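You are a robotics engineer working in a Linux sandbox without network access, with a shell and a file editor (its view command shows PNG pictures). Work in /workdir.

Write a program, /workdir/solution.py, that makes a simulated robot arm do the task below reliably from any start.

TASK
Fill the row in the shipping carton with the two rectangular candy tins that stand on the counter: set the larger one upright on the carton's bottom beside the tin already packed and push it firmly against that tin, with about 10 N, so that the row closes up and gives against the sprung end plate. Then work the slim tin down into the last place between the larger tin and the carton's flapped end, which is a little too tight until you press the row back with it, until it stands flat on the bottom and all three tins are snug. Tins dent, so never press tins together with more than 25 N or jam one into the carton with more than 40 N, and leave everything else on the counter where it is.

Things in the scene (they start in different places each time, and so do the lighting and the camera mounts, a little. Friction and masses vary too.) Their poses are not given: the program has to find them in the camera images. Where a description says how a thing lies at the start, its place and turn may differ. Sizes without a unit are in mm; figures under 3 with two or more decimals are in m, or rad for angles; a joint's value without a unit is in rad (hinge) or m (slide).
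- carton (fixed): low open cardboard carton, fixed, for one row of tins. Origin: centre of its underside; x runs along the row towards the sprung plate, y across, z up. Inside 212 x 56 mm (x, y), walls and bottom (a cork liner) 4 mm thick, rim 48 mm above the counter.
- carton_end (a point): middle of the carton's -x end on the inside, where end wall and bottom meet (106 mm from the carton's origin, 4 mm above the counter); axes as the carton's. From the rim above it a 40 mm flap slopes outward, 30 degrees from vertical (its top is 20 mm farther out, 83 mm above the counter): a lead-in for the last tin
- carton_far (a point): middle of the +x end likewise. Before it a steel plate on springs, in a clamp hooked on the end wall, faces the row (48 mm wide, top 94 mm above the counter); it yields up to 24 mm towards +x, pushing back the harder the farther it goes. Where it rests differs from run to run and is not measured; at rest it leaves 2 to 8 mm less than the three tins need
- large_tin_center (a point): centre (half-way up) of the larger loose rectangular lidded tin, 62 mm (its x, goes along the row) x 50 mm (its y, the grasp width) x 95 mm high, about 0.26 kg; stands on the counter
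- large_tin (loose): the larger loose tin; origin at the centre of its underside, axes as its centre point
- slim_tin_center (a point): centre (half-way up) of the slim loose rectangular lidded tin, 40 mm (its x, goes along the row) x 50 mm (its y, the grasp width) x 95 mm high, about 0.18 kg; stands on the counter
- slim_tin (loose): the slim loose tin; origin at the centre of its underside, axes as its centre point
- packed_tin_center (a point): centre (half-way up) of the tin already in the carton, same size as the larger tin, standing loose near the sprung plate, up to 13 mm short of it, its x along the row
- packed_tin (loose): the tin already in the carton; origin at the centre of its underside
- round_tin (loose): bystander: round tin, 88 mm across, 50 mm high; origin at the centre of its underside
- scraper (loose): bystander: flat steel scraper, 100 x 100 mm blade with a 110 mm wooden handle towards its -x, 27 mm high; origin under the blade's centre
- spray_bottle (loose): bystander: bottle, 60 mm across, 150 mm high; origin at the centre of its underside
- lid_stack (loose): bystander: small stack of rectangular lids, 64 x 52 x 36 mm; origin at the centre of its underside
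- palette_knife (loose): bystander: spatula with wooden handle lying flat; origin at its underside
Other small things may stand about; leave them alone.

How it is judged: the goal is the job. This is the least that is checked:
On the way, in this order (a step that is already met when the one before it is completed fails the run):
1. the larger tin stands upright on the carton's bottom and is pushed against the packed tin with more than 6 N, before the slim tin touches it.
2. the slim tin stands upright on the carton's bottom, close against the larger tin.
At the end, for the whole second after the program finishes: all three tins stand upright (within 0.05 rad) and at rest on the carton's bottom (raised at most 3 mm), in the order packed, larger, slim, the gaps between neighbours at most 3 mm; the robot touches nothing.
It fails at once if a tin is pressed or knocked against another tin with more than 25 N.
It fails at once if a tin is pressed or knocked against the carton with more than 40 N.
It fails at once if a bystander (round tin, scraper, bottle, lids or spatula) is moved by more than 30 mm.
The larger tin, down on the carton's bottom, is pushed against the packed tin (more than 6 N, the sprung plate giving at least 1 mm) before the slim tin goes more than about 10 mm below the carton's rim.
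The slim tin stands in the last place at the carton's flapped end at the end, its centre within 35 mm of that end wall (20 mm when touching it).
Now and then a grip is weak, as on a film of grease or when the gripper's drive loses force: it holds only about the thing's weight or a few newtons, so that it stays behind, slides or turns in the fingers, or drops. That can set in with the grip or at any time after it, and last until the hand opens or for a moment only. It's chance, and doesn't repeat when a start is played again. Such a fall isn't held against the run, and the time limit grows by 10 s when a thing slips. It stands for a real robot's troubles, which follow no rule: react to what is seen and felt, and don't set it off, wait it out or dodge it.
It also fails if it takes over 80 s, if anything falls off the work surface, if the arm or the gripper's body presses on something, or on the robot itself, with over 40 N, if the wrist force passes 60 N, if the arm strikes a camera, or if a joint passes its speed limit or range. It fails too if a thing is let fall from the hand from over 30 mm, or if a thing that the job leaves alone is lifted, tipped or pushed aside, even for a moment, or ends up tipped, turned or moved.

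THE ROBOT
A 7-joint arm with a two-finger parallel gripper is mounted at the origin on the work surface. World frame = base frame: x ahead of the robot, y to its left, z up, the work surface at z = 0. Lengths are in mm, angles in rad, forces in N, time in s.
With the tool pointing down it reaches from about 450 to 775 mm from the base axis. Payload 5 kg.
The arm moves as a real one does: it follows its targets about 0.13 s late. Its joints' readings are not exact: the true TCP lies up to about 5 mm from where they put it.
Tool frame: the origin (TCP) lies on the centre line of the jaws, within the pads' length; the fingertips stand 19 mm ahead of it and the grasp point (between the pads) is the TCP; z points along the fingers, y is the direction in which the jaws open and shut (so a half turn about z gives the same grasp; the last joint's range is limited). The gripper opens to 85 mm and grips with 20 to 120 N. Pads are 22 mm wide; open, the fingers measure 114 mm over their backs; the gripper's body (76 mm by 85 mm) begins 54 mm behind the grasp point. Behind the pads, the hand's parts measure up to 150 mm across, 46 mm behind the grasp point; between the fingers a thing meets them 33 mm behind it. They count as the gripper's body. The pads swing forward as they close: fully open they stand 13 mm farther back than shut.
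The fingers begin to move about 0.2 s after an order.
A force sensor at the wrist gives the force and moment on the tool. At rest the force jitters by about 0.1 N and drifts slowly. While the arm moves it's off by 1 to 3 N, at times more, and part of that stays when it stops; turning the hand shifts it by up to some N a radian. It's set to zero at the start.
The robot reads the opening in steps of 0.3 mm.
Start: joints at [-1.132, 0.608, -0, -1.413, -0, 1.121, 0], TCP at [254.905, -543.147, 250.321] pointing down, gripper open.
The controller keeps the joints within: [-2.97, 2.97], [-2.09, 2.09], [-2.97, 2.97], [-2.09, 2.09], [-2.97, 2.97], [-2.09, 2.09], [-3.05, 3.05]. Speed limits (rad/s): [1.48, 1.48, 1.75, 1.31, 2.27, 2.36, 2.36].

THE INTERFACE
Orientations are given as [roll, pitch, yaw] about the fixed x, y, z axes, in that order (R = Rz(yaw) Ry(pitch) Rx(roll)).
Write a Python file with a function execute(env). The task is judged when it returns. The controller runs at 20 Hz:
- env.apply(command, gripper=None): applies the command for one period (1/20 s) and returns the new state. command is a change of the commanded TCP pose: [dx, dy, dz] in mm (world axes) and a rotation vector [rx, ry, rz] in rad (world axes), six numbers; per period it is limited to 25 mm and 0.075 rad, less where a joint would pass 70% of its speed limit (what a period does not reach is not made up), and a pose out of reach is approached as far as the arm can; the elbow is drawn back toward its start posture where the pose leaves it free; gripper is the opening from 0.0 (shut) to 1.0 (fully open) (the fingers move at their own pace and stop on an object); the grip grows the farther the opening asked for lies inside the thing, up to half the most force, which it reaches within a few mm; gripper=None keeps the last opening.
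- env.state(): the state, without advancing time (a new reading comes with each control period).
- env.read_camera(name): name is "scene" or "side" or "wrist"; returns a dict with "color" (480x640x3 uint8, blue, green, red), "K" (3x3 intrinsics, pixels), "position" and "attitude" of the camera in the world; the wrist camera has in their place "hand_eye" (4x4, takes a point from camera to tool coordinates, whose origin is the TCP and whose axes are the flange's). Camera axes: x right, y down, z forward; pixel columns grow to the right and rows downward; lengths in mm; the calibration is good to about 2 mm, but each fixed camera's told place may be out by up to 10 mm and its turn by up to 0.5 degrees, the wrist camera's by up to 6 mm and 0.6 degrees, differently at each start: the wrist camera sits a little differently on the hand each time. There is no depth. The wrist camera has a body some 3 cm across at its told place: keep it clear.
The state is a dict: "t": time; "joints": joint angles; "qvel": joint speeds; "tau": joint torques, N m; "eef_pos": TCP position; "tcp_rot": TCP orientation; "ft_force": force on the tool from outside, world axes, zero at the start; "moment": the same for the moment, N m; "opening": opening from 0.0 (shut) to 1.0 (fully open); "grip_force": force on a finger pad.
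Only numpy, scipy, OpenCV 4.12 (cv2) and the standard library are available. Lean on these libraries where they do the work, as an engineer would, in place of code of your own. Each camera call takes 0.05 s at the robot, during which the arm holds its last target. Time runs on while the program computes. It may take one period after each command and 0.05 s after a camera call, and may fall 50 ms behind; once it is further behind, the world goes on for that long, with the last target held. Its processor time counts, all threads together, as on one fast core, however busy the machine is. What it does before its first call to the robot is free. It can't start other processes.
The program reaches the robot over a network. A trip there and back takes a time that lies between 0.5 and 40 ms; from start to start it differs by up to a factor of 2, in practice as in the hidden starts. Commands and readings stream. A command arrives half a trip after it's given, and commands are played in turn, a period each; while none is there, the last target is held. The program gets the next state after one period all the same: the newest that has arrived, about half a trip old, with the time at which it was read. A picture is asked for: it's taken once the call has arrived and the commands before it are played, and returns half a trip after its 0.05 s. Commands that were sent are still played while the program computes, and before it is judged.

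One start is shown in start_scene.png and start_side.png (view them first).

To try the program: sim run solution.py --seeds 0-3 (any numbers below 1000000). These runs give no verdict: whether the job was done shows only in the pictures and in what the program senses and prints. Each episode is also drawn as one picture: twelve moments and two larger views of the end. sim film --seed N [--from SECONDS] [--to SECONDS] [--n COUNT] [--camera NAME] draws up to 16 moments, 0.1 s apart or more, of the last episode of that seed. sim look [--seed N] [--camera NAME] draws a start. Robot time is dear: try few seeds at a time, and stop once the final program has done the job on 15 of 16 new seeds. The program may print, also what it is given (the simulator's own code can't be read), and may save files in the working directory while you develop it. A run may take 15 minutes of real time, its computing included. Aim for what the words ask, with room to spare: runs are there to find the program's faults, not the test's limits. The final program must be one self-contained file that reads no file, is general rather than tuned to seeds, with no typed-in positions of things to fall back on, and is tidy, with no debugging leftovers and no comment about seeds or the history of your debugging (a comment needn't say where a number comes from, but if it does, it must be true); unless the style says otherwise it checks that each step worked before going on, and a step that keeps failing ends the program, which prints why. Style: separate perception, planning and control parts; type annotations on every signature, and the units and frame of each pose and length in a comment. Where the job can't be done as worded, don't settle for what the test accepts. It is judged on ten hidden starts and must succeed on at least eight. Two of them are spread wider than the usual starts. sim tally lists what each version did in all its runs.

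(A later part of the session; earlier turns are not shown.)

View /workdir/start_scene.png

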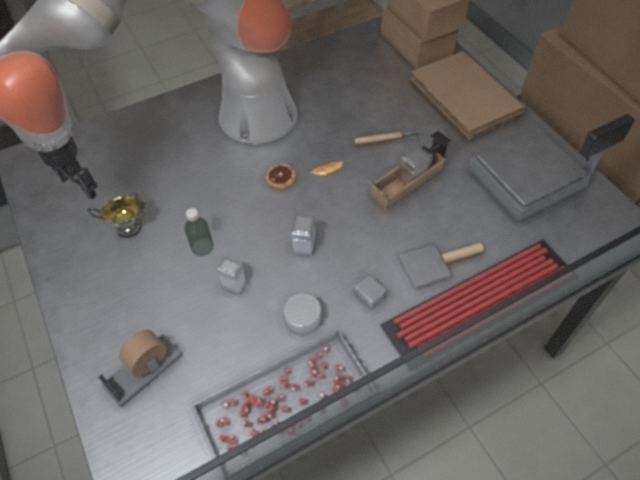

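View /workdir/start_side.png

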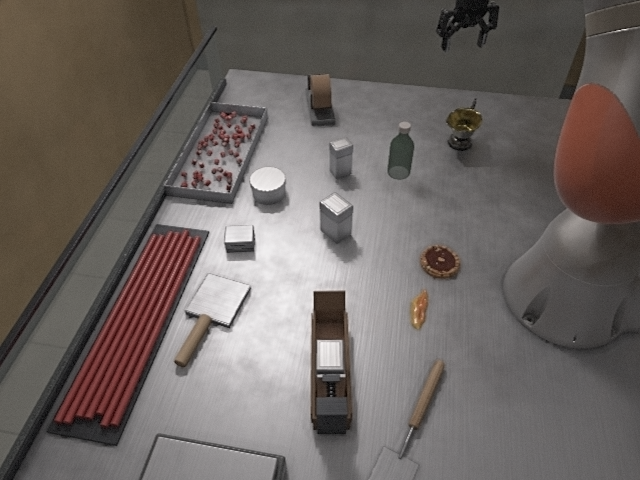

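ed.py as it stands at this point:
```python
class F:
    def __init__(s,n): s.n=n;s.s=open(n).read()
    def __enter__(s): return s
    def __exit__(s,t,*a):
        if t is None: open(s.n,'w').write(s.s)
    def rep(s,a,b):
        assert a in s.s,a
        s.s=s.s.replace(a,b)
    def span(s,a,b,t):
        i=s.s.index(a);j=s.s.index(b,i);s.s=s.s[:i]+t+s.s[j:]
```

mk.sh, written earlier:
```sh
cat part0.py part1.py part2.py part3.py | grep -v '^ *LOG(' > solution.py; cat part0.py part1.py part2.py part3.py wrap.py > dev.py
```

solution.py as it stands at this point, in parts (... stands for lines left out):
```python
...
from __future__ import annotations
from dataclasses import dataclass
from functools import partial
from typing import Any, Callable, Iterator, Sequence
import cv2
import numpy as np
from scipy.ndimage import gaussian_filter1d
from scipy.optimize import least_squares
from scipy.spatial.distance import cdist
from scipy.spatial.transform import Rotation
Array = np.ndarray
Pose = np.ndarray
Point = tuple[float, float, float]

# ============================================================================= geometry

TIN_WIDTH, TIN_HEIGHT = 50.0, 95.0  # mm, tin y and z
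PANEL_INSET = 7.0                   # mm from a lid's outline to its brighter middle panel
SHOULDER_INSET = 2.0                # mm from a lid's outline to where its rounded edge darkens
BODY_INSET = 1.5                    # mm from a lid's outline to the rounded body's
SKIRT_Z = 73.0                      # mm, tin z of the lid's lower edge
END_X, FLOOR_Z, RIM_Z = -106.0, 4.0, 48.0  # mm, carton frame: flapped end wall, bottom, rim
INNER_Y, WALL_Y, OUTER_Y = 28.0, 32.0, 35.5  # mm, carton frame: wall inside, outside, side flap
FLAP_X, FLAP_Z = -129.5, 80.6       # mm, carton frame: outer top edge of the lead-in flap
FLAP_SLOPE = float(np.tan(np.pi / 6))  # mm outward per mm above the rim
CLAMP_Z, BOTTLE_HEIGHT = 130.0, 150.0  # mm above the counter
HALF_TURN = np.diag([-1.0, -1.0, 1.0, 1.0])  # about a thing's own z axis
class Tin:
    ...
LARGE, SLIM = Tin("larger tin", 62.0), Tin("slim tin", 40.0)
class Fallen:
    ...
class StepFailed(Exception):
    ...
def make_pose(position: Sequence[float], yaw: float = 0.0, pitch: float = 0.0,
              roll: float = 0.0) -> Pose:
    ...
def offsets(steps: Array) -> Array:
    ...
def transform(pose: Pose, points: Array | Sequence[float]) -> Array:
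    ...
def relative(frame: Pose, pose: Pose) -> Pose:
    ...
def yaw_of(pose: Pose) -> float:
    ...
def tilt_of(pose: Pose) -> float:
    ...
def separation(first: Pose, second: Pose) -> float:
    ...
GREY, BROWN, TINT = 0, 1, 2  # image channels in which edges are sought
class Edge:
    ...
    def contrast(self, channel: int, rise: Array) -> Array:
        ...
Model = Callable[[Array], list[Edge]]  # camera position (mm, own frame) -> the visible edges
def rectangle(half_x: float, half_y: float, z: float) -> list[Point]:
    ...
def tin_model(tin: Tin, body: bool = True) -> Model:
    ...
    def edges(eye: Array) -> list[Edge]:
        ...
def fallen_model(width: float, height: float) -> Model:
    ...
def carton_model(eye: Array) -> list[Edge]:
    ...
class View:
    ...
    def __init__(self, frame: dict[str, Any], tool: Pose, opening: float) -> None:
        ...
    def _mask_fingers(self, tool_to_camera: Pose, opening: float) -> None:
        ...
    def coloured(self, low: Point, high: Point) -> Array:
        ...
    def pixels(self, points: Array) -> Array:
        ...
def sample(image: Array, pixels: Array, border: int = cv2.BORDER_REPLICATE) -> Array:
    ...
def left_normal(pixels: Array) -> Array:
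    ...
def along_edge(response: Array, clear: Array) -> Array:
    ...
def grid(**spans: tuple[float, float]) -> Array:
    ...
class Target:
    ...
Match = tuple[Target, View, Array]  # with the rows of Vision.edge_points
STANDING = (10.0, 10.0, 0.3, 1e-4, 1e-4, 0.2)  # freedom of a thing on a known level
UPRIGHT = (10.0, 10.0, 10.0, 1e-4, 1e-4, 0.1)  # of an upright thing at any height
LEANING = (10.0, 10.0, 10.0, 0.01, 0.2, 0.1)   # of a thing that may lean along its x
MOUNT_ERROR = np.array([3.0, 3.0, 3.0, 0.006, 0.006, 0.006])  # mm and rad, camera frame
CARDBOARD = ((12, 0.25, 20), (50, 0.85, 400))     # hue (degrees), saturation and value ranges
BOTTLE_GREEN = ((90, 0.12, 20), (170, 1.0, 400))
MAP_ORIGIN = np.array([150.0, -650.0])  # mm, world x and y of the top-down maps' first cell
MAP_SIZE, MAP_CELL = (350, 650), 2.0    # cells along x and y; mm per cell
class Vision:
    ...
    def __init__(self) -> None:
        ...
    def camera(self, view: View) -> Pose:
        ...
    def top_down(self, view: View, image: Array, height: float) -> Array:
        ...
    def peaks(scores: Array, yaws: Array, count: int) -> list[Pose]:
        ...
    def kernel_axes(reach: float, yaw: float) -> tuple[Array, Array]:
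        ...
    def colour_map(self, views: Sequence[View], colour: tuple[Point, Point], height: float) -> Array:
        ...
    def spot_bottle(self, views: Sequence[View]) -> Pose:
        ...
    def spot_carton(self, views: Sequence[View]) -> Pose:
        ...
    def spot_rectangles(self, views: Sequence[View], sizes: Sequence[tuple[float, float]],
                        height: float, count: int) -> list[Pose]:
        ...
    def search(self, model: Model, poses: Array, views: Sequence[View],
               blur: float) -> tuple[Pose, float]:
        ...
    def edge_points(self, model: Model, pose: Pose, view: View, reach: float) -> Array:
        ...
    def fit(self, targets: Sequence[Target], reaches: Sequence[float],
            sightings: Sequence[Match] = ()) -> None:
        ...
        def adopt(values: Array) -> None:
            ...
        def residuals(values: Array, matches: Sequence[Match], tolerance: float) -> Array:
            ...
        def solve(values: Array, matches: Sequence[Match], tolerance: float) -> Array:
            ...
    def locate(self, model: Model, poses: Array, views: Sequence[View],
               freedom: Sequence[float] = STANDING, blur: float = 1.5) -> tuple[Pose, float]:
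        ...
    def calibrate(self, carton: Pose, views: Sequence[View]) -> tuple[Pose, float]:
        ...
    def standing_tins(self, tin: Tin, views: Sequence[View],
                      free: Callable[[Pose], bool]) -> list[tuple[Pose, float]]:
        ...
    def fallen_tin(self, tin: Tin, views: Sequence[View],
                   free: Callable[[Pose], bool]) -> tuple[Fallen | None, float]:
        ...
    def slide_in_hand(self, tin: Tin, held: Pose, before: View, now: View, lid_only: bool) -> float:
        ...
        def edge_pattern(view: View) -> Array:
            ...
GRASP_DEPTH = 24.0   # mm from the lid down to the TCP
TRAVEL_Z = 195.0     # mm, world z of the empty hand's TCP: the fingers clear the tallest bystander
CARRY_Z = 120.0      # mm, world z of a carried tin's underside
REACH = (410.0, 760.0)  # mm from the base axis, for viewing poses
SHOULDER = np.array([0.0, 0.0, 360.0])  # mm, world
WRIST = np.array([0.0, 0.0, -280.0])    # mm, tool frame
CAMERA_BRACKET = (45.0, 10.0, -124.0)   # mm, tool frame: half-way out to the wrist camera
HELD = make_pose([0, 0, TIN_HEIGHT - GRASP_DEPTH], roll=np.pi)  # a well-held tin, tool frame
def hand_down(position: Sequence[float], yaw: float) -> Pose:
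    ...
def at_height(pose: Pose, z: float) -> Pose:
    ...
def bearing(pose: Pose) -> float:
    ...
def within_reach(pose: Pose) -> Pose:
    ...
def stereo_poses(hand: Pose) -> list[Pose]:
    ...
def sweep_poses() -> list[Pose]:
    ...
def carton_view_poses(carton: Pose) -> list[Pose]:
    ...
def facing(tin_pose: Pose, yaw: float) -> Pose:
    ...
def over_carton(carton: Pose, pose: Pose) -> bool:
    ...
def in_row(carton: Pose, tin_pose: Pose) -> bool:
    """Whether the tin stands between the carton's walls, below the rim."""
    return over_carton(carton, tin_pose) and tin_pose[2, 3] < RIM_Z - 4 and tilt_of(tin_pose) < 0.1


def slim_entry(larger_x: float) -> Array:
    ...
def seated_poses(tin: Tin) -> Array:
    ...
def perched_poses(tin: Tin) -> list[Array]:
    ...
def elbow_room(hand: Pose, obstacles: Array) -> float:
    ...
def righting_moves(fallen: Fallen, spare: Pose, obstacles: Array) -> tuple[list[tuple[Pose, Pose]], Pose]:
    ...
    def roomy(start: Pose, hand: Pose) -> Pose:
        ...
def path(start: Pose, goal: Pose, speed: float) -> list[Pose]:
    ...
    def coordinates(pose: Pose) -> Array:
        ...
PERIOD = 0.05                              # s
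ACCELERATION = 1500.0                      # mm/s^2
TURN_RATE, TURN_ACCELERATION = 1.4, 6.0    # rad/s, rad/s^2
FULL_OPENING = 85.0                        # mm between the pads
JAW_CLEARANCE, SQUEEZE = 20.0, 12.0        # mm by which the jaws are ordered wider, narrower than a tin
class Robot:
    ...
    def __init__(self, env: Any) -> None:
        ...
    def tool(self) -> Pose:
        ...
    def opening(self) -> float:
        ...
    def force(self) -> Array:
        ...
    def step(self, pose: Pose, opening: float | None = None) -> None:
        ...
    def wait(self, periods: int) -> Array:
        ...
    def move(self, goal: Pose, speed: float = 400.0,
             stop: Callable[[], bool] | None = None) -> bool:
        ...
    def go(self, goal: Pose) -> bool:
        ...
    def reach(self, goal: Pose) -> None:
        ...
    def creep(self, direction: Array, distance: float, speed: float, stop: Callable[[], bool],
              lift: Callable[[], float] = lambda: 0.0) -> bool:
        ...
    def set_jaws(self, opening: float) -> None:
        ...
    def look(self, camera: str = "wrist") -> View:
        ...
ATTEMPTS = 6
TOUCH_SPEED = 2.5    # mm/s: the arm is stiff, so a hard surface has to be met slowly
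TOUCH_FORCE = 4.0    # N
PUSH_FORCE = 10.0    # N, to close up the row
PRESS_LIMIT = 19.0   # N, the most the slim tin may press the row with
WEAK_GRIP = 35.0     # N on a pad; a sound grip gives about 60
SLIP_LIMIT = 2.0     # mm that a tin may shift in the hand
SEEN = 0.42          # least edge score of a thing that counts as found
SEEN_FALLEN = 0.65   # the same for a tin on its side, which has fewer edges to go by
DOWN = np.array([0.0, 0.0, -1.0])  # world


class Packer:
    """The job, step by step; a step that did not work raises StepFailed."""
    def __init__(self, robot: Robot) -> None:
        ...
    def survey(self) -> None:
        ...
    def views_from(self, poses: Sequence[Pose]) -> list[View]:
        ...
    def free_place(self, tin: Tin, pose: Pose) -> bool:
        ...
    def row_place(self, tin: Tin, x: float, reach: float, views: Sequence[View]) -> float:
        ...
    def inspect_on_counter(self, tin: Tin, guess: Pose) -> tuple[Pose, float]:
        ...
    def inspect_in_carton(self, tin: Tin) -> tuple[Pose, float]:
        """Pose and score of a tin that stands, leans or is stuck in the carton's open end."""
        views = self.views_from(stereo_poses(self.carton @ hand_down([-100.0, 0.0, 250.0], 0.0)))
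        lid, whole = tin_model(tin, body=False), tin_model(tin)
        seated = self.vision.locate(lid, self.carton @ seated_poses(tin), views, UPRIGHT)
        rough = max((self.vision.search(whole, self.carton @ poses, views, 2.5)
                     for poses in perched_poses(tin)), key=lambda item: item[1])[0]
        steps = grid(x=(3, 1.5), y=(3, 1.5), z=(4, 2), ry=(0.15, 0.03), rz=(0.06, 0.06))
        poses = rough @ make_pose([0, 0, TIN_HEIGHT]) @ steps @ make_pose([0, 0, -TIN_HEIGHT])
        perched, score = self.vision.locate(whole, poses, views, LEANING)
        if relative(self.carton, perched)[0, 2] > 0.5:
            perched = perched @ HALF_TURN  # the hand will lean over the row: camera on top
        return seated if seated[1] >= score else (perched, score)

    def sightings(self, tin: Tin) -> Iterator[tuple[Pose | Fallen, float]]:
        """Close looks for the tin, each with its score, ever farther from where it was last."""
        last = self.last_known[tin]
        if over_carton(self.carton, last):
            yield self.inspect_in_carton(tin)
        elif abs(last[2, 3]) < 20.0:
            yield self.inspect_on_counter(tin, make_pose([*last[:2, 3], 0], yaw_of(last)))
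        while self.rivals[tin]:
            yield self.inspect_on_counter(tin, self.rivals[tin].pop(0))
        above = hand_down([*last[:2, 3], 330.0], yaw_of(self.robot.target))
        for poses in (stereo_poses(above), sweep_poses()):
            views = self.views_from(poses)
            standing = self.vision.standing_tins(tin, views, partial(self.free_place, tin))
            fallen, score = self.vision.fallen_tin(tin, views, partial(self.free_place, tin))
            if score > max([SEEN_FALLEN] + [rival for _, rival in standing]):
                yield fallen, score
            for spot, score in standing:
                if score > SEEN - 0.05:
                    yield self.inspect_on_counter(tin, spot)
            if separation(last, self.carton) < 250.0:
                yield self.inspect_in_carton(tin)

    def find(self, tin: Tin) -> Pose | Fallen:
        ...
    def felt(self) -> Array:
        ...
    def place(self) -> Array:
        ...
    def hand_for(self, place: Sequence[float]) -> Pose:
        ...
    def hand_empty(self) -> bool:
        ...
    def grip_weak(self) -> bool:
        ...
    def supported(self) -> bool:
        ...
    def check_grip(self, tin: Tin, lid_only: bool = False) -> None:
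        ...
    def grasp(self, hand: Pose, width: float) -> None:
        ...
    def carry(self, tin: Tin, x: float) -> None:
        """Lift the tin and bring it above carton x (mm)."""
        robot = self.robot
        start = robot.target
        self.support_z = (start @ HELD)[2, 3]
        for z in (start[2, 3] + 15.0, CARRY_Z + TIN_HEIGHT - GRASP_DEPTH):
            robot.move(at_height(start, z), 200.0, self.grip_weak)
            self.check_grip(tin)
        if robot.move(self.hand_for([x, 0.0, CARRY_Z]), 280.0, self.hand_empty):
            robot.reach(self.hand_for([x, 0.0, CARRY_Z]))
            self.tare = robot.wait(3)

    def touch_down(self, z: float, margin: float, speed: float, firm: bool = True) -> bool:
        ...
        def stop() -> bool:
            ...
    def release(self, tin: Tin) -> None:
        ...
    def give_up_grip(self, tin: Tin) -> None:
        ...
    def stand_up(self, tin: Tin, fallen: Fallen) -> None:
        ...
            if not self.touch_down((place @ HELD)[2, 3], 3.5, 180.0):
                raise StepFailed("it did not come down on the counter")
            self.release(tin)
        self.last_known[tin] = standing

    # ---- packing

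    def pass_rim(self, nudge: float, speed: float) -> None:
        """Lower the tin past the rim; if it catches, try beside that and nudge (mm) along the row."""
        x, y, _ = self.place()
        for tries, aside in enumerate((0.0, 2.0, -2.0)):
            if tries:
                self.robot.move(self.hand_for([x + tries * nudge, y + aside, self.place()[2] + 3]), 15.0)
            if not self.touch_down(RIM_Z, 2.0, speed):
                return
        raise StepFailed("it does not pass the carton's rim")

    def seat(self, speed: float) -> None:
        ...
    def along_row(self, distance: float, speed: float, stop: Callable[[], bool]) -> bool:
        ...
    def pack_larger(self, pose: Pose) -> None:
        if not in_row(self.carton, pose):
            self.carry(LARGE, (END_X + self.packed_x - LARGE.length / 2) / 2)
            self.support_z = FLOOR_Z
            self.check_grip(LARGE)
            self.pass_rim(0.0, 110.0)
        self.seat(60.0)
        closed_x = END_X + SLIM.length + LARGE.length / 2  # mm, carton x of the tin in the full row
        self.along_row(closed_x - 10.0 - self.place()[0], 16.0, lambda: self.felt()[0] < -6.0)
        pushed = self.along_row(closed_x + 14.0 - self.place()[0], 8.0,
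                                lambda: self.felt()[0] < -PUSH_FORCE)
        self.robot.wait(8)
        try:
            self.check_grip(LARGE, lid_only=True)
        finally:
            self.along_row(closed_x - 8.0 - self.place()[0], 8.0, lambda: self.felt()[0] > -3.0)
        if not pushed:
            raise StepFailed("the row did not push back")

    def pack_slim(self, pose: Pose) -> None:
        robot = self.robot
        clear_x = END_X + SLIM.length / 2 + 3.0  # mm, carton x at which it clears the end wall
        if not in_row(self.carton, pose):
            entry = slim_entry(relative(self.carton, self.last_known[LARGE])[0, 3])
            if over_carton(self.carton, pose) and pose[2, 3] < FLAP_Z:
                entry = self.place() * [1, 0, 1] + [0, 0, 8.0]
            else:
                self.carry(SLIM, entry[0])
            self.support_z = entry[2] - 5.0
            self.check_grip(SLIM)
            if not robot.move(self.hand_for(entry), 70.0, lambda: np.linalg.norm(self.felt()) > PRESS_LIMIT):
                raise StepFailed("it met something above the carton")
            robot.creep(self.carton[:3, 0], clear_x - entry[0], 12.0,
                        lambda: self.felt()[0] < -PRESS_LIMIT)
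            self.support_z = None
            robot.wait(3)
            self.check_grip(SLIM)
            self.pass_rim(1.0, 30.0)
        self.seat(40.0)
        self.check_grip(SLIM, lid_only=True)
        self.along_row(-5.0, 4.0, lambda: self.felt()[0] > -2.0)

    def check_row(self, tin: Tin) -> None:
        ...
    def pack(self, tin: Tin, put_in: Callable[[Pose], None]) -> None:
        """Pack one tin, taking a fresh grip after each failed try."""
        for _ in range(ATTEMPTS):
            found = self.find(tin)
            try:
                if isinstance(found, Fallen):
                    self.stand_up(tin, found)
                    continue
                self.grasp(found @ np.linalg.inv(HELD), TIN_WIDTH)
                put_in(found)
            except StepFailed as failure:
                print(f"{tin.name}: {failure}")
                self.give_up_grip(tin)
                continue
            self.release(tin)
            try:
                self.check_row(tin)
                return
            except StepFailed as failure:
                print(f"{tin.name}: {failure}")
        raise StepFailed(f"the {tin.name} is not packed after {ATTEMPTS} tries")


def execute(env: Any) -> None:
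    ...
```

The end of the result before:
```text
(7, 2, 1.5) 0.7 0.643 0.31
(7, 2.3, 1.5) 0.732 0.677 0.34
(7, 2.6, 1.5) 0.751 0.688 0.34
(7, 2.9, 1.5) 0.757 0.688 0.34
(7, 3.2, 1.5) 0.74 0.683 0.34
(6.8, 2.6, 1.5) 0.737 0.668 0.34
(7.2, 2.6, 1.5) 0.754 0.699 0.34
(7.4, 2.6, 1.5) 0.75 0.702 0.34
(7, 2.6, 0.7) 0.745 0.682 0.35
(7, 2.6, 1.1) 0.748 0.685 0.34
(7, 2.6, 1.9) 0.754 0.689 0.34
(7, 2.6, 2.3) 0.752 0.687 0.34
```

```bash
cd /workdir; python3 - <<'E'
from ed import F
with F('part0.py') as f:
    f.rep("PANEL_INSET = 7.0","PANEL_INSET = 7.2");f.rep("SHOULDER_INSET = 2.0","SHOULDER_INSET = 2.8");f.rep("BODY_INSET = 1.5","BODY_INSET = 1.8")
    f.rep("its brighter middle panel","its middle panel")
with F('part3.py') as f:
    f.rep("SEEN = 0.42","SEEN = 0.45")
    f.span("        lid, whole =","    def sightings",'''        lid, whole = tin_model(tin, body=False), tin_model(tin)
        seated, score = self.vision.locate(lid, self.carton @ seated_poses(tin), views, UPRIGHT)
        y = relative(self.carton, seated)[1, 3]  # mm; the jaws must not clamp it against a wall
        found = [(seated @ make_pose([0, np.clip(y, -2.0, 2.0) - y, 0]), score)]
        leaning = sorted((self.vision.search(whole, self.carton @ poses, views, 2.5)
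                          for poses in perched_poses(tin)), key=lambda item: item[1])
        steps = grid(x=(3, 1.5), y=(3, 1.5), z=(4, 2), ry=(0.15, 0.05), rz=(0.06, 0.06))
        about_lid = make_pose([0, 0, TIN_HEIGHT]) @ steps @ make_pose([0, 0, -TIN_HEIGHT])
        found += [self.vision.locate(whole, pose @ about_lid, views, LEANING) for pose, _ in leaning[-4:]]
        pose, score = max(found, key=lambda item: item[1])
        LOG('in carton',[(P(relative(self.carton,p))[[0,1,2,4]].round(2),round(s,2)) for p,s in found])
        if in_row(self.carton, pose):
            return found[0]
        if relative(self.carton, pose)[0, 2] > 0.5:
            pose = pose @ HALF_TURN  # the hand will lean over the row: camera on top
        return pose, score

''')
    f.rep("def pass_rim(self, nudge","def pass_rim(self, tin: Tin, nudge")
    f.rep("pass_rim(0.0","pass_rim(LARGE, 0.0");f.rep("pass_rim(1.0","pass_rim(SLIM, 1.0")
    f.rep("            if tries:\n","            if tries:\n                self.check_grip(tin)\n")
    f.rep('''"""Lower the tin past the rim; if it catches, try beside that and nudge (mm) along the row."""''','''"""Lower the tin (mm/s) past the rim; if it catches, retry aside and nudge (mm) farther along."""''')
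    f.rep("        for _ in range(ATTEMPTS):\n","        row_faults = 0\n        for _ in range(ATTEMPTS):\n")
    f.rep('''                print(f"{tin.name}: {failure}")
        raise''','''                row_faults += 1
                if row_faults > 1:
                    raise
                print(f"{tin.name}: {failure}")
        raise''')
with F('part2.py') as f:
    f.rep(" and tilt_of(tin_pose) < 0.1","")
E
sh mk.sh; OMP_NUM_THREADS=1 python3 t9.py | cut -c1-150; sed -n '/= planning/,$p' solution.py
```

```text
data/e343981.pkl carton 0.83 bottle [ 322. -300.]
   [0.72, 0.41, 0.31, 0.29] fallen 0.39 close 0.80 [ 0.1  -0.21  0.01]
   [0.81, 0.42, 0.38, 0.32] fallen 0.57 close 0.79 [ 0.12  0.18 -0.  ]
data/e344058.pkl carton 0.72 bottle [ 350. -358.]
   [0.75, 0.49, 0.41, 0.3] fallen 0.50 close 0.78 [0.09 0.42 0.  ]
   [0.78, 0.5, 0.37, 0.28] fallen 0.63 close 0.70 [-0.47  0.82  0.  ]
data/e360537.pkl carton 0.83 bottle [ 336. -352.]
   [0.72, 0.4, 0.26, 0.23] fallen 0.44 close 0.69 [-0.95 -0.65  0.01]
   [0.72, 0.4, 0.31, 0.31] fallen 0.43 close 0.74 [-0.01  0.24 -0.02] close 0.75 [ 0.3   0.89 -0.01]
data/e361989.pkl carton 0.76 bottle [ 316. -360.]
   [0.7, 0.44, 0.31, 0.27] fallen 0.41 close 0.72 [-0.37  0.2   0.01]
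   [0.74, 0.52, 0.37, 0.26] fallen 0.43 close 0.67 [-0.56 -0.18  0.  ] close 0.66 [-0.09 -0.33  0.01]
data/e371644.pkl carton 0.68 bottle [ 314. -340.]
   [0.64, 0.43, 0.36, 0.32] fallen 0.44 close 0.74 [0.99 0.04 0.01]
   [0.64, 0.46, 0.39, 0.39] fallen 0.46 close 0.60 [-0.15 -0.21  0.  ] close 0.63 [-0.02 -0.5  -0.  ]
data/e375848.pkl carton 0.76 bottle [ 398. -322.]
   [0.64, 0.49, 0.39, 0.33] fallen 0.54 close 0.68 [-1.76 -0.53  0.02]
   [0.63, 0.42, 0.25, 0.25] fallen 0.47 close 0.68 [ 0.14 -0.21 -0.  ]
data/e376962.pkl carton 0.67 bottle [ 352. -360.]
   [0.73, 0.46, 0.32, 0.3] fallen 0.52 close 0.78 [0.38 0.22 0.  ]
   [0.69, 0.39, 0.36, 0.27] fallen 0.51 close 0.79 [-0.78  0.31  0.02]
data/e378605.pkl carton 0.74 bottle [ 314. -338.]
   [0.74, 0.47, 0.33, 0.31] fallen 0.37 close 0.78 [ 0.21 -0.24  0.01]
   [0.75, 0.4, 0.35, 0.25] fallen 0.52 close 0.80 [0.25 0.3  0.  ]
data/e380217.pkl carton 0.68 bottle [ 366. -352.]
   [0.75, 0.43, 0.35, 0.3] fallen 0.48 close 0.80 [-0.08  0.24 -0.01]
   [0.71, 0.43, 0.35, 0.31] fallen 0.49 close 0.77 [0.06 0.14 0.01]
data/r342935.pkl carton 0.68 bottle [ 346. -342.]
   [0.72, 0.45, 0.44, 0.3] fallen 0.40 close 0.77 [0.02 0.59 0.  ]
   [0.79, 0.47, 0.46, 0.45] fallen 0.61 close 0.80 [-0.31  0.16 -0.01]
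data/r363157.pkl carton 0.74 bottle [ 352. -288.]
   [0.69, 0.36, 0.32, 0.24] fallen 0.41 close 0.70 [ 0.11 -0.32  0.  ]
   [0.7, 0.39, 0.26, 0.21] fallen 0.45 close 0.73 [ 0.05 -0.36 -0.02]
data/r363478.pkl carton 0.80 bottle [ 326. -356.]
   [0.79, 0.44, 0.37, 0.31] fallen 0.55 close 0.81 [-0.63  0.39 -0.  ]
   [0.79, 0.42, 0.38, 0.29] fallen 0.51 close 0.69 [-0.34 -0.03  0.  ]
[483.454 -51.883   0.144   0.      0.     -0.338] 40.0 0.7014033377192661 0.6091791229999999
bridge.pkl slim tin 2 [-120.356   -0.115   78.366    0.018   -0.854    3.125] 0.47360550689200565 0.7305346209999999
bridge2.pkl slim tin 2 [-126.046    3.458   85.042    0.019   -0.963    3.122] 0.45027066807262595 0.7241197670000004
bridge2.pkl larger tin 2 [-39.203   0.763   5.631  -0.      0.     -0.007] 0.6256067536917388 0.8396674820000003
bridge2.pkl larger tin 2 [-39.315   2.      5.586  -0.      0.     -0.008] 0.6246711633076854 0.8360210390000002
data/e371644.pkl slim tin 2 [-85.216   1.621   2.401  -0.      0.     -0.011] 0.4058846815799673 0.7202687959999992
data/e378605.pkl larger tin 2 [-38.763   0.959   4.73    0.     -0.     -0.002] 0.8411720199327842 0.8502657760000005
data/e378605.pkl slim tin 2 [-140.735    0.649   61.702    0.104   -1.117    3.035] 0.4189287094735479 0.7013377409999997
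# ============================================================================= planning

GRASP_DEPTH = 24.0   # mm from the lid down to the TCP
TRAVEL_Z = 195.0     # mm, world z of the empty hand's TCP: the fingers clear the tallest bystander
CARRY_Z = 120.0      # mm, world z of a carried tin's underside
REACH = (410.0, 760.0)  # mm from the base axis, for viewing poses
SHOULDER = np.array([0.0, 0.0, 360.0])  # mm, world
WRIST = np.array([0.0, 0.0, -280.0])    # mm, tool frame
CAMERA_BRACKET = (45.0, 10.0, -124.0)   # mm, tool frame: half-way out to the wrist camera
HELD = make_pose([0, 0, TIN_HEIGHT - GRASP_DEPTH], roll=np.pi)  # a well-held tin, tool frame


def hand_down(position: Sequence[float], yaw: float) -> Pose:
    """TCP pose pointing straight down at a position (mm) in the parent frame."""
    return make_pose(position, yaw, roll=np.pi)


def at_height(pose: Pose, z: float) -> Pose:
    """The same pose at another height (mm, parent frame)."""
    return make_pose([0, 0, z - pose[2, 3]]) @ pose


def bearing(pose: Pose) -> float:
    """Direction (rad) in which the pose lies from the base axis."""
    return float(np.arctan2(pose[1, 3], pose[0, 3]))


def within_reach(pose: Pose) -> Pose:
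    """The TCP pose, shifted if need be into the ring that the arm reaches."""
    radius = np.hypot(*pose[:2, 3])
    return make_pose([*(pose[:2, 3] * (np.clip(radius, *REACH) / radius - 1)), 0]) @ pose


def stereo_poses(hand: Pose) -> list[Pose]:
    """Two TCP poses that put the camera to either side of the given TCP pose."""
    return [hand @ make_pose([0, y, 0]) for y in (50.0, -90.0)]


def sweep_poses() -> list[Pose]:
    """TCP poses from which the wrist camera covers the counter within the arm's reach."""
    return [hand_down([500.0, y, 400.0], -np.pi / 2) for y in np.linspace(-430.0, 230.0, 6)]


def carton_view_poses(carton: Pose) -> list[Pose]:
    """TCP poses that put the camera over the carton's centre line, the last one as for packing."""
    return [carton @ hand_down([-40.0, -19.0, TRAVEL_Z], np.pi),
            carton @ hand_down([-50.0, 75.0, TRAVEL_Z + 30], -np.pi / 2),
            carton @ hand_down([-65.0, 19.0, TRAVEL_Z], 0.0)]


def facing(tin_pose: Pose, yaw: float) -> Pose:
    """The tin's pose or its half-turned twin, whichever heads nearer to yaw (rad, world)."""
    return tin_pose if np.cos(yaw_of(tin_pose) - yaw) > 0 else tin_pose @ HALF_TURN


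def over_carton(carton: Pose, pose: Pose) -> bool:
    """Whether the pose's origin lies within the carton's outline, flap and clamp included."""
    x, y = relative(carton, pose)[:2, 3]
    return bool(FLAP_X < x < 130.0 and abs(y) < OUTER_Y + 10)


def in_row(carton: Pose, tin_pose: Pose) -> bool:
    """Whether the tin stands between the carton's walls, below the rim."""
    return over_carton(carton, tin_pose) and tin_pose[2, 3] < RIM_Z - 4


def slim_entry(larger_x: float) -> Array:
    """Where (mm, carton frame) the slim tin hangs just clear of the larger tin and of the flap."""
    x = larger_x - LARGE.length / 2 - 4.0 - SLIM.length / 2
    overhang = END_X - (x - SLIM.length / 2)
    return np.array([x, 0.0, np.clip(RIM_Z + (overhang + 3.0) / FLAP_SLOPE, RIM_Z + 8, FLAP_Z + 6)])


def seated_poses(tin: Tin) -> Array:
    """Poses (carton frame) in which the tin may stand or stick between the carton's walls."""
    play = 22.0 if tin is LARGE else 3.0  # mm along the row, either way
    middle = make_pose([END_X + tin.length / 2 + play - 3.0, 0.0, (FLOOR_Z + RIM_Z) / 2])
    return middle @ grid(x=(play, 1.5), y=(3, 1.5), z=(24, 2), rz=(0.04, 0.04))


def perched_poses(tin: Tin) -> list[Array]:
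    """Poses (carton frame), grouped by lean, in which the tin may rest above the carton's rim."""
    groups = []
    for pitch in np.linspace(-0.6, 1.2, 13):
        poses = (make_pose([-90.0, 0.0, 105.0]) @ grid(x=(45, 2.5), y=(3, 3), z=(24, 3))
                 @ make_pose([0, 0, 0], pitch=pitch) @ make_pose([0, 0, -TIN_HEIGHT / 2]))
        groups.append(poses[poses[:, 0, 3] > FLAP_X - tin.length / 2])
    return groups


def elbow_room(hand: Pose, obstacles: Array) -> float:
    """Distance (mm) from a leaning hand's axis to the nearest upright obstacle.

    obstacles: their tops (mm, world).  The result is 0 if the arm cannot take the pose.
    """
    wrist = transform(hand, WRIST)
    outward = np.hypot(*wrist[:2]) - np.hypot(*hand[:2, 3])
    if not 430.0 < np.linalg.norm(wrist - SHOULDER) < 740.0 or outward > 120.0:
        return 0.0
    parts = transform(hand, [*np.linspace(0 * WRIST, WRIST, 8), CAMERA_BRACKET])
    columns = np.linspace(obstacles * [1, 1, 0], obstacles, 5).reshape(-1, 3)
    return float(cdist(parts, columns).min())


def righting_moves(fallen: Fallen, spare: Pose, obstacles: Array) -> tuple[list[tuple[Pose, Pose]], Pose]:
    """TCP poses (pick, place) that stand a fallen tin up, and the pose of its foot afterwards.

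    The hand takes the lid's end at a slant and swings it through a quarter turn.  Where it has no
    room for that, the tin is first laid down another way, there or at the spare place.
    """
    level = hand_down([0, 0, max(fallen.height - 20.0, 26.0)], np.pi)
    slanted = make_pose([25.0, 0, max(fallen.height - 16.0, 26.0)], np.pi, -0.7, np.pi)
    raised = make_pose([fallen.height / 2, 0, TIN_HEIGHT / 2], pitch=-np.pi / 2) @ slanted

    def roomy(start: Pose, hand: Pose) -> Pose:
        """The tin pose nearest to start at which the hand (in the tin's frame) has room."""
        turns = sorted(np.linspace(-np.pi, np.pi, 21), key=abs)
        options = [make_pose([*place[:2, 3], 0], yaw_of(start) + turn)
                   for place in (start, spare) for turn in turns]
        best = max(options, key=lambda pose: min(elbow_room(pose @ hand, obstacles), 100.0))
        if elbow_room(best @ hand, obstacles) < 85.0:
            raise StepFailed("there is no room to stand it up")
        return best

    lying = roomy(fallen.pose, slanted)
    standing = roomy(lying, raised)
    moves = [(lying @ slanted, standing @ raised)]
    if not np.allclose(lying[:2], fallen.pose[:2], atol=0.01):
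        outward = sum(np.cos(yaw_of(pose @ level) - bearing(pose)) for pose in (fallen.pose, lying))
        level = level if outward > 0 else HALF_TURN @ level  # keeps the last joint off its limits
        moves.insert(0, (fallen.pose @ level, lying @ level))
    return moves, standing @ make_pose([0, 0, 0], 0.0 if fallen.width == TIN_WIDTH else np.pi / 2)


def path(start: Pose, goal: Pose, speed: float) -> list[Pose]:
    """One TCP pose per period along a straight line, at most speed (mm/s).

    The hand turns the way that keeps the last joint within its range.
    """
    def coordinates(pose: Pose) -> Array:
        roll, pitch, yaw = Rotation.from_matrix(pose[:3, :3]).as_euler("xyz")
        yaw = bearing(pose) + (yaw - bearing(pose) + np.pi) % (2 * np.pi) - np.pi
        return np.r_[pose[:3, 3], yaw, pitch, roll % (2 * np.pi)]

    first = coordinates(start)
    change = coordinates(goal) - first
    distance, angle = np.linalg.norm(change[:3]), np.linalg.norm(change[3:])
    swing = np.linalg.norm(transform(goal, WRIST) - transform(start, WRIST))
    duration = max(1.5 * max(distance, swing) / speed, 1.5 * angle / TURN_RATE,
                   np.sqrt(6 * distance / ACCELERATION), np.sqrt(6 * angle / TURN_ACCELERATION))
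    phase = np.linspace(0, 1, int(duration / PERIOD) + 2)[1:]
    rows = first + np.outer(3 * phase ** 2 - 2 * phase ** 3, change)
    return [make_pose(row[:3], *row[3:]) for row in rows]


# ============================================================================= control

PERIOD = 0.05                              # s
ACCELERATION = 1500.0                      # mm/s^2
TURN_RATE, TURN_ACCELERATION = 1.4, 6.0    # rad/s, rad/s^2
FULL_OPENING = 85.0                        # mm between the pads
JAW_CLEARANCE, SQUEEZE = 20.0, 12.0        # mm by which the jaws are ordered wider, narrower than a tin


class Robot:
    """The arm, gripper and cameras, with the commanded TCP pose kept track of."""

    def __init__(self, env: Any) -> None:
        self.env = env
        self.state = env.state()
        self.target = self.tool  # commanded TCP pose, world

    @property
    def tool(self) -> Pose:
        return make_pose(self.state["eef_pos"], *self.state["tcp_rot"][::-1])

    @property
    def opening(self) -> float:
        """Distance between the pads, mm."""
        return self.state["opening"] * FULL_OPENING

    @property
    def force(self) -> Array:
        """Force on the tool, N, world axes."""
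        return np.asarray(self.state["ft_force"])

    def step(self, pose: Pose, opening: float | None = None) -> None:
        """Command a TCP pose, and an opening (mm), for one period."""
        turn = Rotation.from_matrix(pose[:3, :3] @ self.target[:3, :3].T).as_rotvec()
        command = np.r_[pose[:3, 3] - self.target[:3, 3], turn]
        self.state = self.env.apply(command, None if opening is None else opening / FULL_OPENING)
        self.target = pose

    def wait(self, periods: int) -> Array:
        """Hold still; the mean force (N, world axes) over the last few periods."""
        forces = []
        for _ in range(periods):
            self.step(self.target)
            forces.append(self.force)
        return np.mean(forces[-3:], axis=0)

    def move(self, goal: Pose, speed: float = 400.0,
             stop: Callable[[], bool] | None = None) -> bool:
        """Move the TCP at up to speed (mm/s); False if stop() ended the move early."""
        for pose in path(self.target, goal, speed):
            self.step(pose)
            if stop is not None and stop():
                self.step(self.tool)
                return False
        return True

    def go(self, goal: Pose) -> bool:
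        """Move through free space and come to rest; False if the arm's limits cut the move short."""
        self.move(goal)
        self.wait(6)
        miss = relative(goal, self.tool)
        if np.linalg.norm(miss[:3, 3]) < 0.7 and abs(miss[:3, :3] - np.eye(3)).max() < 0.004:
            return True
        self.wait(3)
        self.target = self.tool
        return False

    def reach(self, goal: Pose) -> None:
        """Come to rest exactly at the goal."""
        if not any(self.go(goal) for _ in range(3)):
            raise StepFailed(f"the arm cannot reach {goal[:3, 3].round()}")

    def creep(self, direction: Array, distance: float, speed: float, stop: Callable[[], bool],
              lift: Callable[[], float] = lambda: 0.0) -> bool:
        """Move along a unit vector (world) at speed (mm/s) until stop(); False after distance (mm).

        lift() gives the mm to rise in each period.
        """
        count = max(int(np.ceil(distance / (speed * PERIOD))), 0)
        for _ in range(count):
            self.step(make_pose(direction * distance / count + [0, 0, lift()]) @ self.target)
            if stop():
                return True
        return False

    def set_jaws(self, opening: float) -> None:
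        """Order an opening (mm) and wait until the fingers have stopped."""
        self.step(self.target, opening)
        self.wait(5)
        for _ in range(15):
            before = self.opening
            self.wait(2)
            if abs(self.opening - before) < 0.2:
                return

    def look(self, camera: str = "wrist") -> View:
        frame = self.env.read_camera(camera)
        self.state = self.env.state()
        return View(frame, self.tool, self.opening)


ATTEMPTS = 6
TOUCH_SPEED = 2.5    # mm/s: the arm is stiff, so a hard surface has to be met slowly
TOUCH_FORCE = 4.0    # N
PUSH_FORCE = 10.0    # N, to close up the row
PRESS_LIMIT = 19.0   # N, the most the slim tin may press the row with
< truncated lines 306-379 >
...grid(x=(18, 1.5), y=(18, 1.5), rz=(0.24, 0.06)),
                                   views, 2.0)[0]
        return self.vision.locate(model, rough @ grid(x=(7, 0.7), y=(7, 0.7), rz=(0.06, 0.02)), views)

    def inspect_in_carton(self, tin: Tin) -> tuple[Pose, float]:
        """Pose and score of a tin that stands, leans or is stuck in the carton's open end."""
        views = self.views_from(stereo_poses(self.carton @ hand_down([-100.0, 0.0, 250.0], 0.0)))
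        lid, whole = tin_model(tin, body=False), tin_model(tin)
        seated, score = self.vision.locate(lid, self.carton @ seated_poses(tin), views, UPRIGHT)
        y = relative(self.carton, seated)[1, 3]  # mm; the jaws must not clamp it against a wall
        found = [(seated @ make_pose([0, np.clip(y, -2.0, 2.0) - y, 0]), score)]
        leaning = sorted((self.vision.search(whole, self.carton @ poses, views, 2.5)
                          for poses in perched_poses(tin)), key=lambda item: item[1])
        steps = grid(x=(3, 1.5), y=(3, 1.5), z=(4, 2), ry=(0.15, 0.05), rz=(0.06, 0.06))
        about_lid = make_pose([0, 0, TIN_HEIGHT]) @ steps @ make_pose([0, 0, -TIN_HEIGHT])
        found += [self.vision.locate(whole, pose @ about_lid, views, LEANING) for pose, _ in leaning[-4:]]
        pose, score = max(found, key=lambda item: item[1])
        if in_row(self.carton, pose):
            return found[0]
        if relative(self.carton, pose)[0, 2] > 0.5:
            pose = pose @ HALF_TURN  # the hand will lean over the row: camera on top
        return pose, score

    def sightings(self, tin: Tin) -> Iterator[tuple[Pose | Fallen, float]]:
        """Close looks for the tin, each with its score, ever farther from where it was last."""
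        last = self.last_known[tin]
        if over_carton(self.carton, last):
            yield self.inspect_in_carton(tin)
        elif abs(last[2, 3]) < 20.0:
            yield self.inspect_on_counter(tin, make_pose([*last[:2, 3], 0], yaw_of(last)))
        while self.rivals[tin]:
            yield self.inspect_on_counter(tin, self.rivals[tin].pop(0))
        above = hand_down([*last[:2, 3], 330.0], yaw_of(self.robot.target))
        for poses in (stereo_poses(above), sweep_poses()):
            views = self.views_from(poses)
            standing = self.vision.standing_tins(tin, views, partial(self.free_place, tin))
            fallen, score = self.vision.fallen_tin(tin, views, partial(self.free_place, tin))
            if score > max([SEEN_FALLEN] + [rival for _, rival in standing]):
                yield fallen, score
            for spot, score in standing:
                if score > SEEN - 0.05:
                    yield self.inspect_on_counter(tin, spot)
            if separation(last, self.carton) < 250.0:
                yield self.inspect_in_carton(tin)

    def find(self, tin: Tin) -> Pose | Fallen:
        for found, score in self.sightings(tin):
            if score >= SEEN:
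                self.rivals[tin].clear()
                self.first_seen.setdefault(tin, found.pose if isinstance(found, Fallen) else found)
                return found
        raise StepFailed(f"the {tin.name} cannot be found")

    # ---- holding a tin

    def felt(self) -> Array:
        """Contact force on the held tin, N, carton axes."""
        return self.carton[:3, :3].T @ (self.robot.force - self.tare)

    def place(self) -> Array:
        """Commanded position (mm, carton frame) of the held tin."""
        return relative(self.carton, self.robot.target @ HELD)[:3, 3]

    def hand_for(self, place: Sequence[float]) -> Pose:
        """TCP pose that has the held tin upright at a position (mm, carton frame)."""
        return self.carton @ make_pose(place) @ np.linalg.inv(HELD)

    def hand_empty(self) -> bool:
        return self.robot.opening < self.grip_width - 4.0 or self.robot.state["grip_force"] < 0.5

    def grip_weak(self) -> bool:
        return self.robot.state["grip_force"] < WEAK_GRIP

    def supported(self) -> bool:
        """Whether the held tin is borne from below, beyond what rubbing on a neighbour explains."""
        force = self.felt()
        return bool(force[2] > TOUCH_FORCE + 0.6 * max(-force[0], 0.0))

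    def check_grip(self, tin: Tin, lid_only: bool = False) -> None:
        """Fail if the tin has left the hand, has shifted in it or is held too weakly."""
        if self.hand_empty():
            raise StepFailed("it slipped out of the hand")
        view = self.robot.look()
        slide = self.vision.slide_in_hand(tin, HELD, self.grip_view, view, lid_only)
        if max(abs(slide), self.slid + slide) > SLIP_LIMIT:
            raise StepFailed("it shifted in the hand")
        if self.grip_weak():
            raise StepFailed("the grip has gone weak")
        self.grip_view, self.slid = view, self.slid + slide

    def grasp(self, hand: Pose, width: float) -> None:
        """Come in along the fingers to a TCP pose and close on a thing of the given width (mm)."""
        robot = self.robot
        robot.step(robot.target, width + JAW_CLEARANCE)
        if abs(relative(hand, robot.target)[:2, 3]).max() > 4.0 or tilt_of(relative(hand, robot.target)) > 0.05:
            ready = hand @ make_pose([0, 0, -65.0])
            robot.go(at_height(ready, max(ready[2, 3], TRAVEL_Z)))
            robot.reach(ready)
        self.tare = robot.force
        if not robot.move(hand, 160.0, lambda: np.linalg.norm(self.felt()) > 12.0):
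            raise StepFailed("the fingers met something on the way down")
        robot.set_jaws(width - SQUEEZE)
        self.grip_width = width
        if abs(robot.opening - width) > 4.0:
            raise StepFailed(f"the jaws closed to {robot.opening:.0f} mm")
        self.grip_view, self.slid = robot.look(), 0.0

    def carry(self, tin: Tin, x: float) -> None:
        """Lift the tin and bring it above carton x (mm)."""
        robot = self.robot
        start = robot.target
        self.support_z = (start @ HELD)[2, 3]
        for z in (start[2, 3] + 15.0, CARRY_Z + TIN_HEIGHT - GRASP_DEPTH):
            robot.move(at_height(start, z), 200.0, self.grip_weak)
            self.check_grip(tin)
        if robot.move(self.hand_for([x, 0.0, CARRY_Z]), 280.0, self.hand_empty):
            robot.reach(self.hand_for([x, 0.0, CARRY_Z]))
            self.tare = robot.wait(3)

    def touch_down(self, z: float, margin: float, speed: float, firm: bool = True) -> bool:
        """Lower the tin at speed (mm/s), but feel for a surface within margin (mm) of world z (mm).

        True if the tin met something.  With firm, a grip that goes weak fails the step.
        """
        def stop() -> bool:
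            return self.supported() or self.hand_empty() or (firm and self.grip_weak())

        robot = self.robot
        drop = (robot.target @ HELD)[2, 3] - max(self.slid, 0.0) - z - margin
        stopped = drop > 0 and not robot.move(make_pose(drop * DOWN) @ robot.target, speed, stop)
        if not stopped and not robot.creep(DOWN, 2 * margin + min(drop, 0.0), TOUCH_SPEED, stop):
            return False
        robot.step(at_height(robot.target, robot.tool[2, 3] + (10.0 if self.hand_empty() else 0.0)))
        if firm and self.grip_weak():
            raise StepFailed("the grip failed on the way down")
        return True

    def release(self, tin: Tin) -> None:
        """Open the hand and draw it back above everything."""
        robot = self.robot
        robot.set_jaws(self.grip_width + JAW_CLEARANCE)
        self.last_known[tin], self.support_z = robot.target @ HELD, None
        robot.move(robot.target @ make_pose([0, 0, -55.0]), 200.0)
        robot.move(at_height(robot.target, max(TRAVEL_Z, robot.target[2, 3])))

    def give_up_grip(self, tin: Tin) -> None:
        """After a failed step: set the tin down on what is below it, if it hangs, and let go."""
        self.robot.wait(3)
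        if self.support_z is not None and not self.hand_empty():
            self.tare = self.robot.wait(2)
            slide = self.vision.slide_in_hand(tin, HELD, self.grip_view, self.robot.look(), False)
            self.touch_down(self.support_z + max(slide, 0.0), 3.0, 80.0, firm=False)
        self.release(tin)

    def stand_up(self, tin: Tin, fallen: Fallen) -> None:
        """Put a fallen tin back on its foot."""
        robot = self.robot
        tops = [transform(self.vision.spot_bottle(self.overview), [0, 0, BOTTLE_HEIGHT]),
                transform(self.last_known[SLIM if tin is LARGE else LARGE], [0, 0, TIN_HEIGHT]),
                *transform(self.carton, np.linspace([END_X, 0, FLAP_Z], [-END_X, 0, CLAMP_Z], 4))]
        moves, standing = righting_moves(fallen, self.first_seen[tin], np.array(tops))
        for pick, place in moves:
            self.grasp(pick, fallen.width)
            z = TRAVEL_Z if separation(pick, place) > 60.0 else 150.0  # mm, world z of the TCP
            if not robot.move(at_height(pick, z), 250.0, self.grip_weak):
                self.tare = robot.wait(3)
                self.touch_down((pick @ HELD)[2, 3], 3.0, 60.0, firm=False)
                raise StepFailed("the grip has gone weak")
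            robot.reach(at_height(place, z))
            self.tare = robot.force
            if not self.touch_down((place @ HELD)[2, 3], 3.5, 180.0):
                raise StepFailed("it did not come down on the counter")
            self.release(tin)
        self.last_known[tin] = standing

    # ---- packing

    def pass_rim(self, tin: Tin, nudge: float, speed: float) -> None:
        """Lower the tin (mm/s) past the rim; if it catches, retry aside and nudge (mm) farther along."""
        x, y, _ = self.place()
        for tries, aside in enumerate((0.0, 2.0, -2.0)):
            if tries:
                self.check_grip(tin)
                self.robot.move(self.hand_for([x + tries * nudge, y + aside, self.place()[2] + 3]), 15.0)
            if not self.touch_down(RIM_Z, 2.0, speed):
                return
        raise StepFailed("it does not pass the carton's rim")

    def seat(self, speed: float) -> None:
        """Lower the tin onto the carton's bottom at up to speed (mm/s)."""
        landed = self.touch_down(FLOOR_Z, 3.0, speed)
        self.support_z = None
        if not landed or self.place()[2] > FLOOR_Z + 2.8:
            raise StepFailed("it did not come down on the carton's bottom")

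    def along_row(self, distance: float, speed: float, stop: Callable[[], bool]) -> bool:
        """Slide the tin along carton x (mm, mm/s), resting lightly on the bottom, until stop()."""
        return self.robot.creep(np.sign(distance) * self.carton[:3, 0], abs(distance), speed, stop,
                                lambda: 0.003 * (self.felt()[2] - 2.5))

    def pack_larger(self, pose: Pose) -> None:
        if not in_row(self.carton, pose):
            self.carry(LARGE, (END_X + self.packed_x - LARGE.length / 2) / 2)
            self.support_z = FLOOR_Z
            self.check_grip(LARGE)
            self.pass_rim(LARGE, 0.0, 110.0)
        self.seat(60.0)
        closed_x = END_X + SLIM.length + LARGE.length / 2  # mm, carton x of the tin in the full row
        self.along_row(closed_x - 10.0 - self.place()[0], 16.0, lambda: self.felt()[0] < -6.0)
        pushed = self.along_row(closed_x + 14.0 - self.place()[0], 8.0,
                                lambda: self.felt()[0] < -PUSH_FORCE)
        self.robot.wait(8)
        try:
            self.check_grip(LARGE, lid_only=True)
        finally:
            self.along_row(closed_x - 8.0 - self.place()[0], 8.0, lambda: self.felt()[0] > -3.0)
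        if not pushed:
            raise StepFailed("the row did not push back")

    def pack_slim(self, pose: Pose) -> None:
        robot = self.robot
        clear_x = END_X + SLIM.length / 2 + 3.0  # mm, carton x at which it clears the end wall
        if not in_row(self.carton, pose):
            entry = slim_entry(relative(self.carton, self.last_known[LARGE])[0, 3])
            if over_carton(self.carton, pose) and pose[2, 3] < FLAP_Z:
                entry = self.place() * [1, 0, 1] + [0, 0, 8.0]
            else:
                self.carry(SLIM, entry[0])
            self.support_z = entry[2] - 5.0
            self.check_grip(SLIM)
            if not robot.move(self.hand_for(entry), 70.0, lambda: np.linalg.norm(self.felt()) > PRESS_LIMIT):
                raise StepFailed("it met something above the carton")
            robot.creep(self.carton[:3, 0], clear_x - entry[0], 12.0,
                        lambda: self.felt()[0] < -PRESS_LIMIT)
            self.support_z = None
            robot.wait(3)
            self.check_grip(SLIM)
            self.pass_rim(SLIM, 1.0, 30.0)
        self.seat(40.0)
        self.check_grip(SLIM, lid_only=True)
        self.along_row(-5.0, 4.0, lambda: self.felt()[0] > -2.0)

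    def check_row(self, tin: Tin) -> None:
        """See that the tins packed so far stand on the carton's bottom, one against the next."""
        views = self.views_from([self.carton @ hand_down([-55.0, 19.0, TRAVEL_Z], 0.0)])
        larger_x = self.row_place(LARGE, END_X + SLIM.length + LARGE.length / 2 - 4, 12.0, views)
        self.packed_x = self.row_place(LARGE, larger_x + LARGE.length, 8.0, views)
        self.last_known[LARGE] = self.carton @ make_pose([larger_x, 0, FLOOR_Z])
        gaps = [self.packed_x - larger_x - LARGE.length]
        if tin is SLIM:
            slim_x = self.row_place(SLIM, END_X + SLIM.length / 2, 4.0, views)
            gaps.append(larger_x - slim_x - (LARGE.length + SLIM.length) / 2)
        if max(gaps) > 3.0:
            raise StepFailed(f"the row has a gap of {max(gaps):.0f} mm")

    def pack(self, tin: Tin, put_in: Callable[[Pose], None]) -> None:
        """Pack one tin, taking a fresh grip after each failed try."""
        row_faults = 0
        for _ in range(ATTEMPTS):
            found = self.find(tin)
            try:
                if isinstance(found, Fallen):
                    self.stand_up(tin, found)
                    continue
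                self.grasp(found @ np.linalg.inv(HELD), TIN_WIDTH)
                put_in(found)
            except StepFailed as failure:
                print(f"{tin.name}: {failure}")
                self.give_up_grip(tin)
                continue
            self.release(tin)
            try:
                self.check_row(tin)
                return
            except StepFailed as failure:
                row_faults += 1
                if row_faults > 1:
                    raise
                print(f"{tin.name}: {failure}")
        raise StepFailed(f"the {tin.name} is not packed after {ATTEMPTS} tries")


def execute(env: Any) -> None:
    cv2.setNumThreads(1)
    packer = Packer(Robot(env))
    try:
        packer.survey()
        packer.pack(LARGE, packer.pack_larger)
        packer.pack(SLIM, packer.pack_slim)
    except StepFailed as failure:
        print(f"Stopped: {failure}")
    else:
        print("The row is full and snug.")
```

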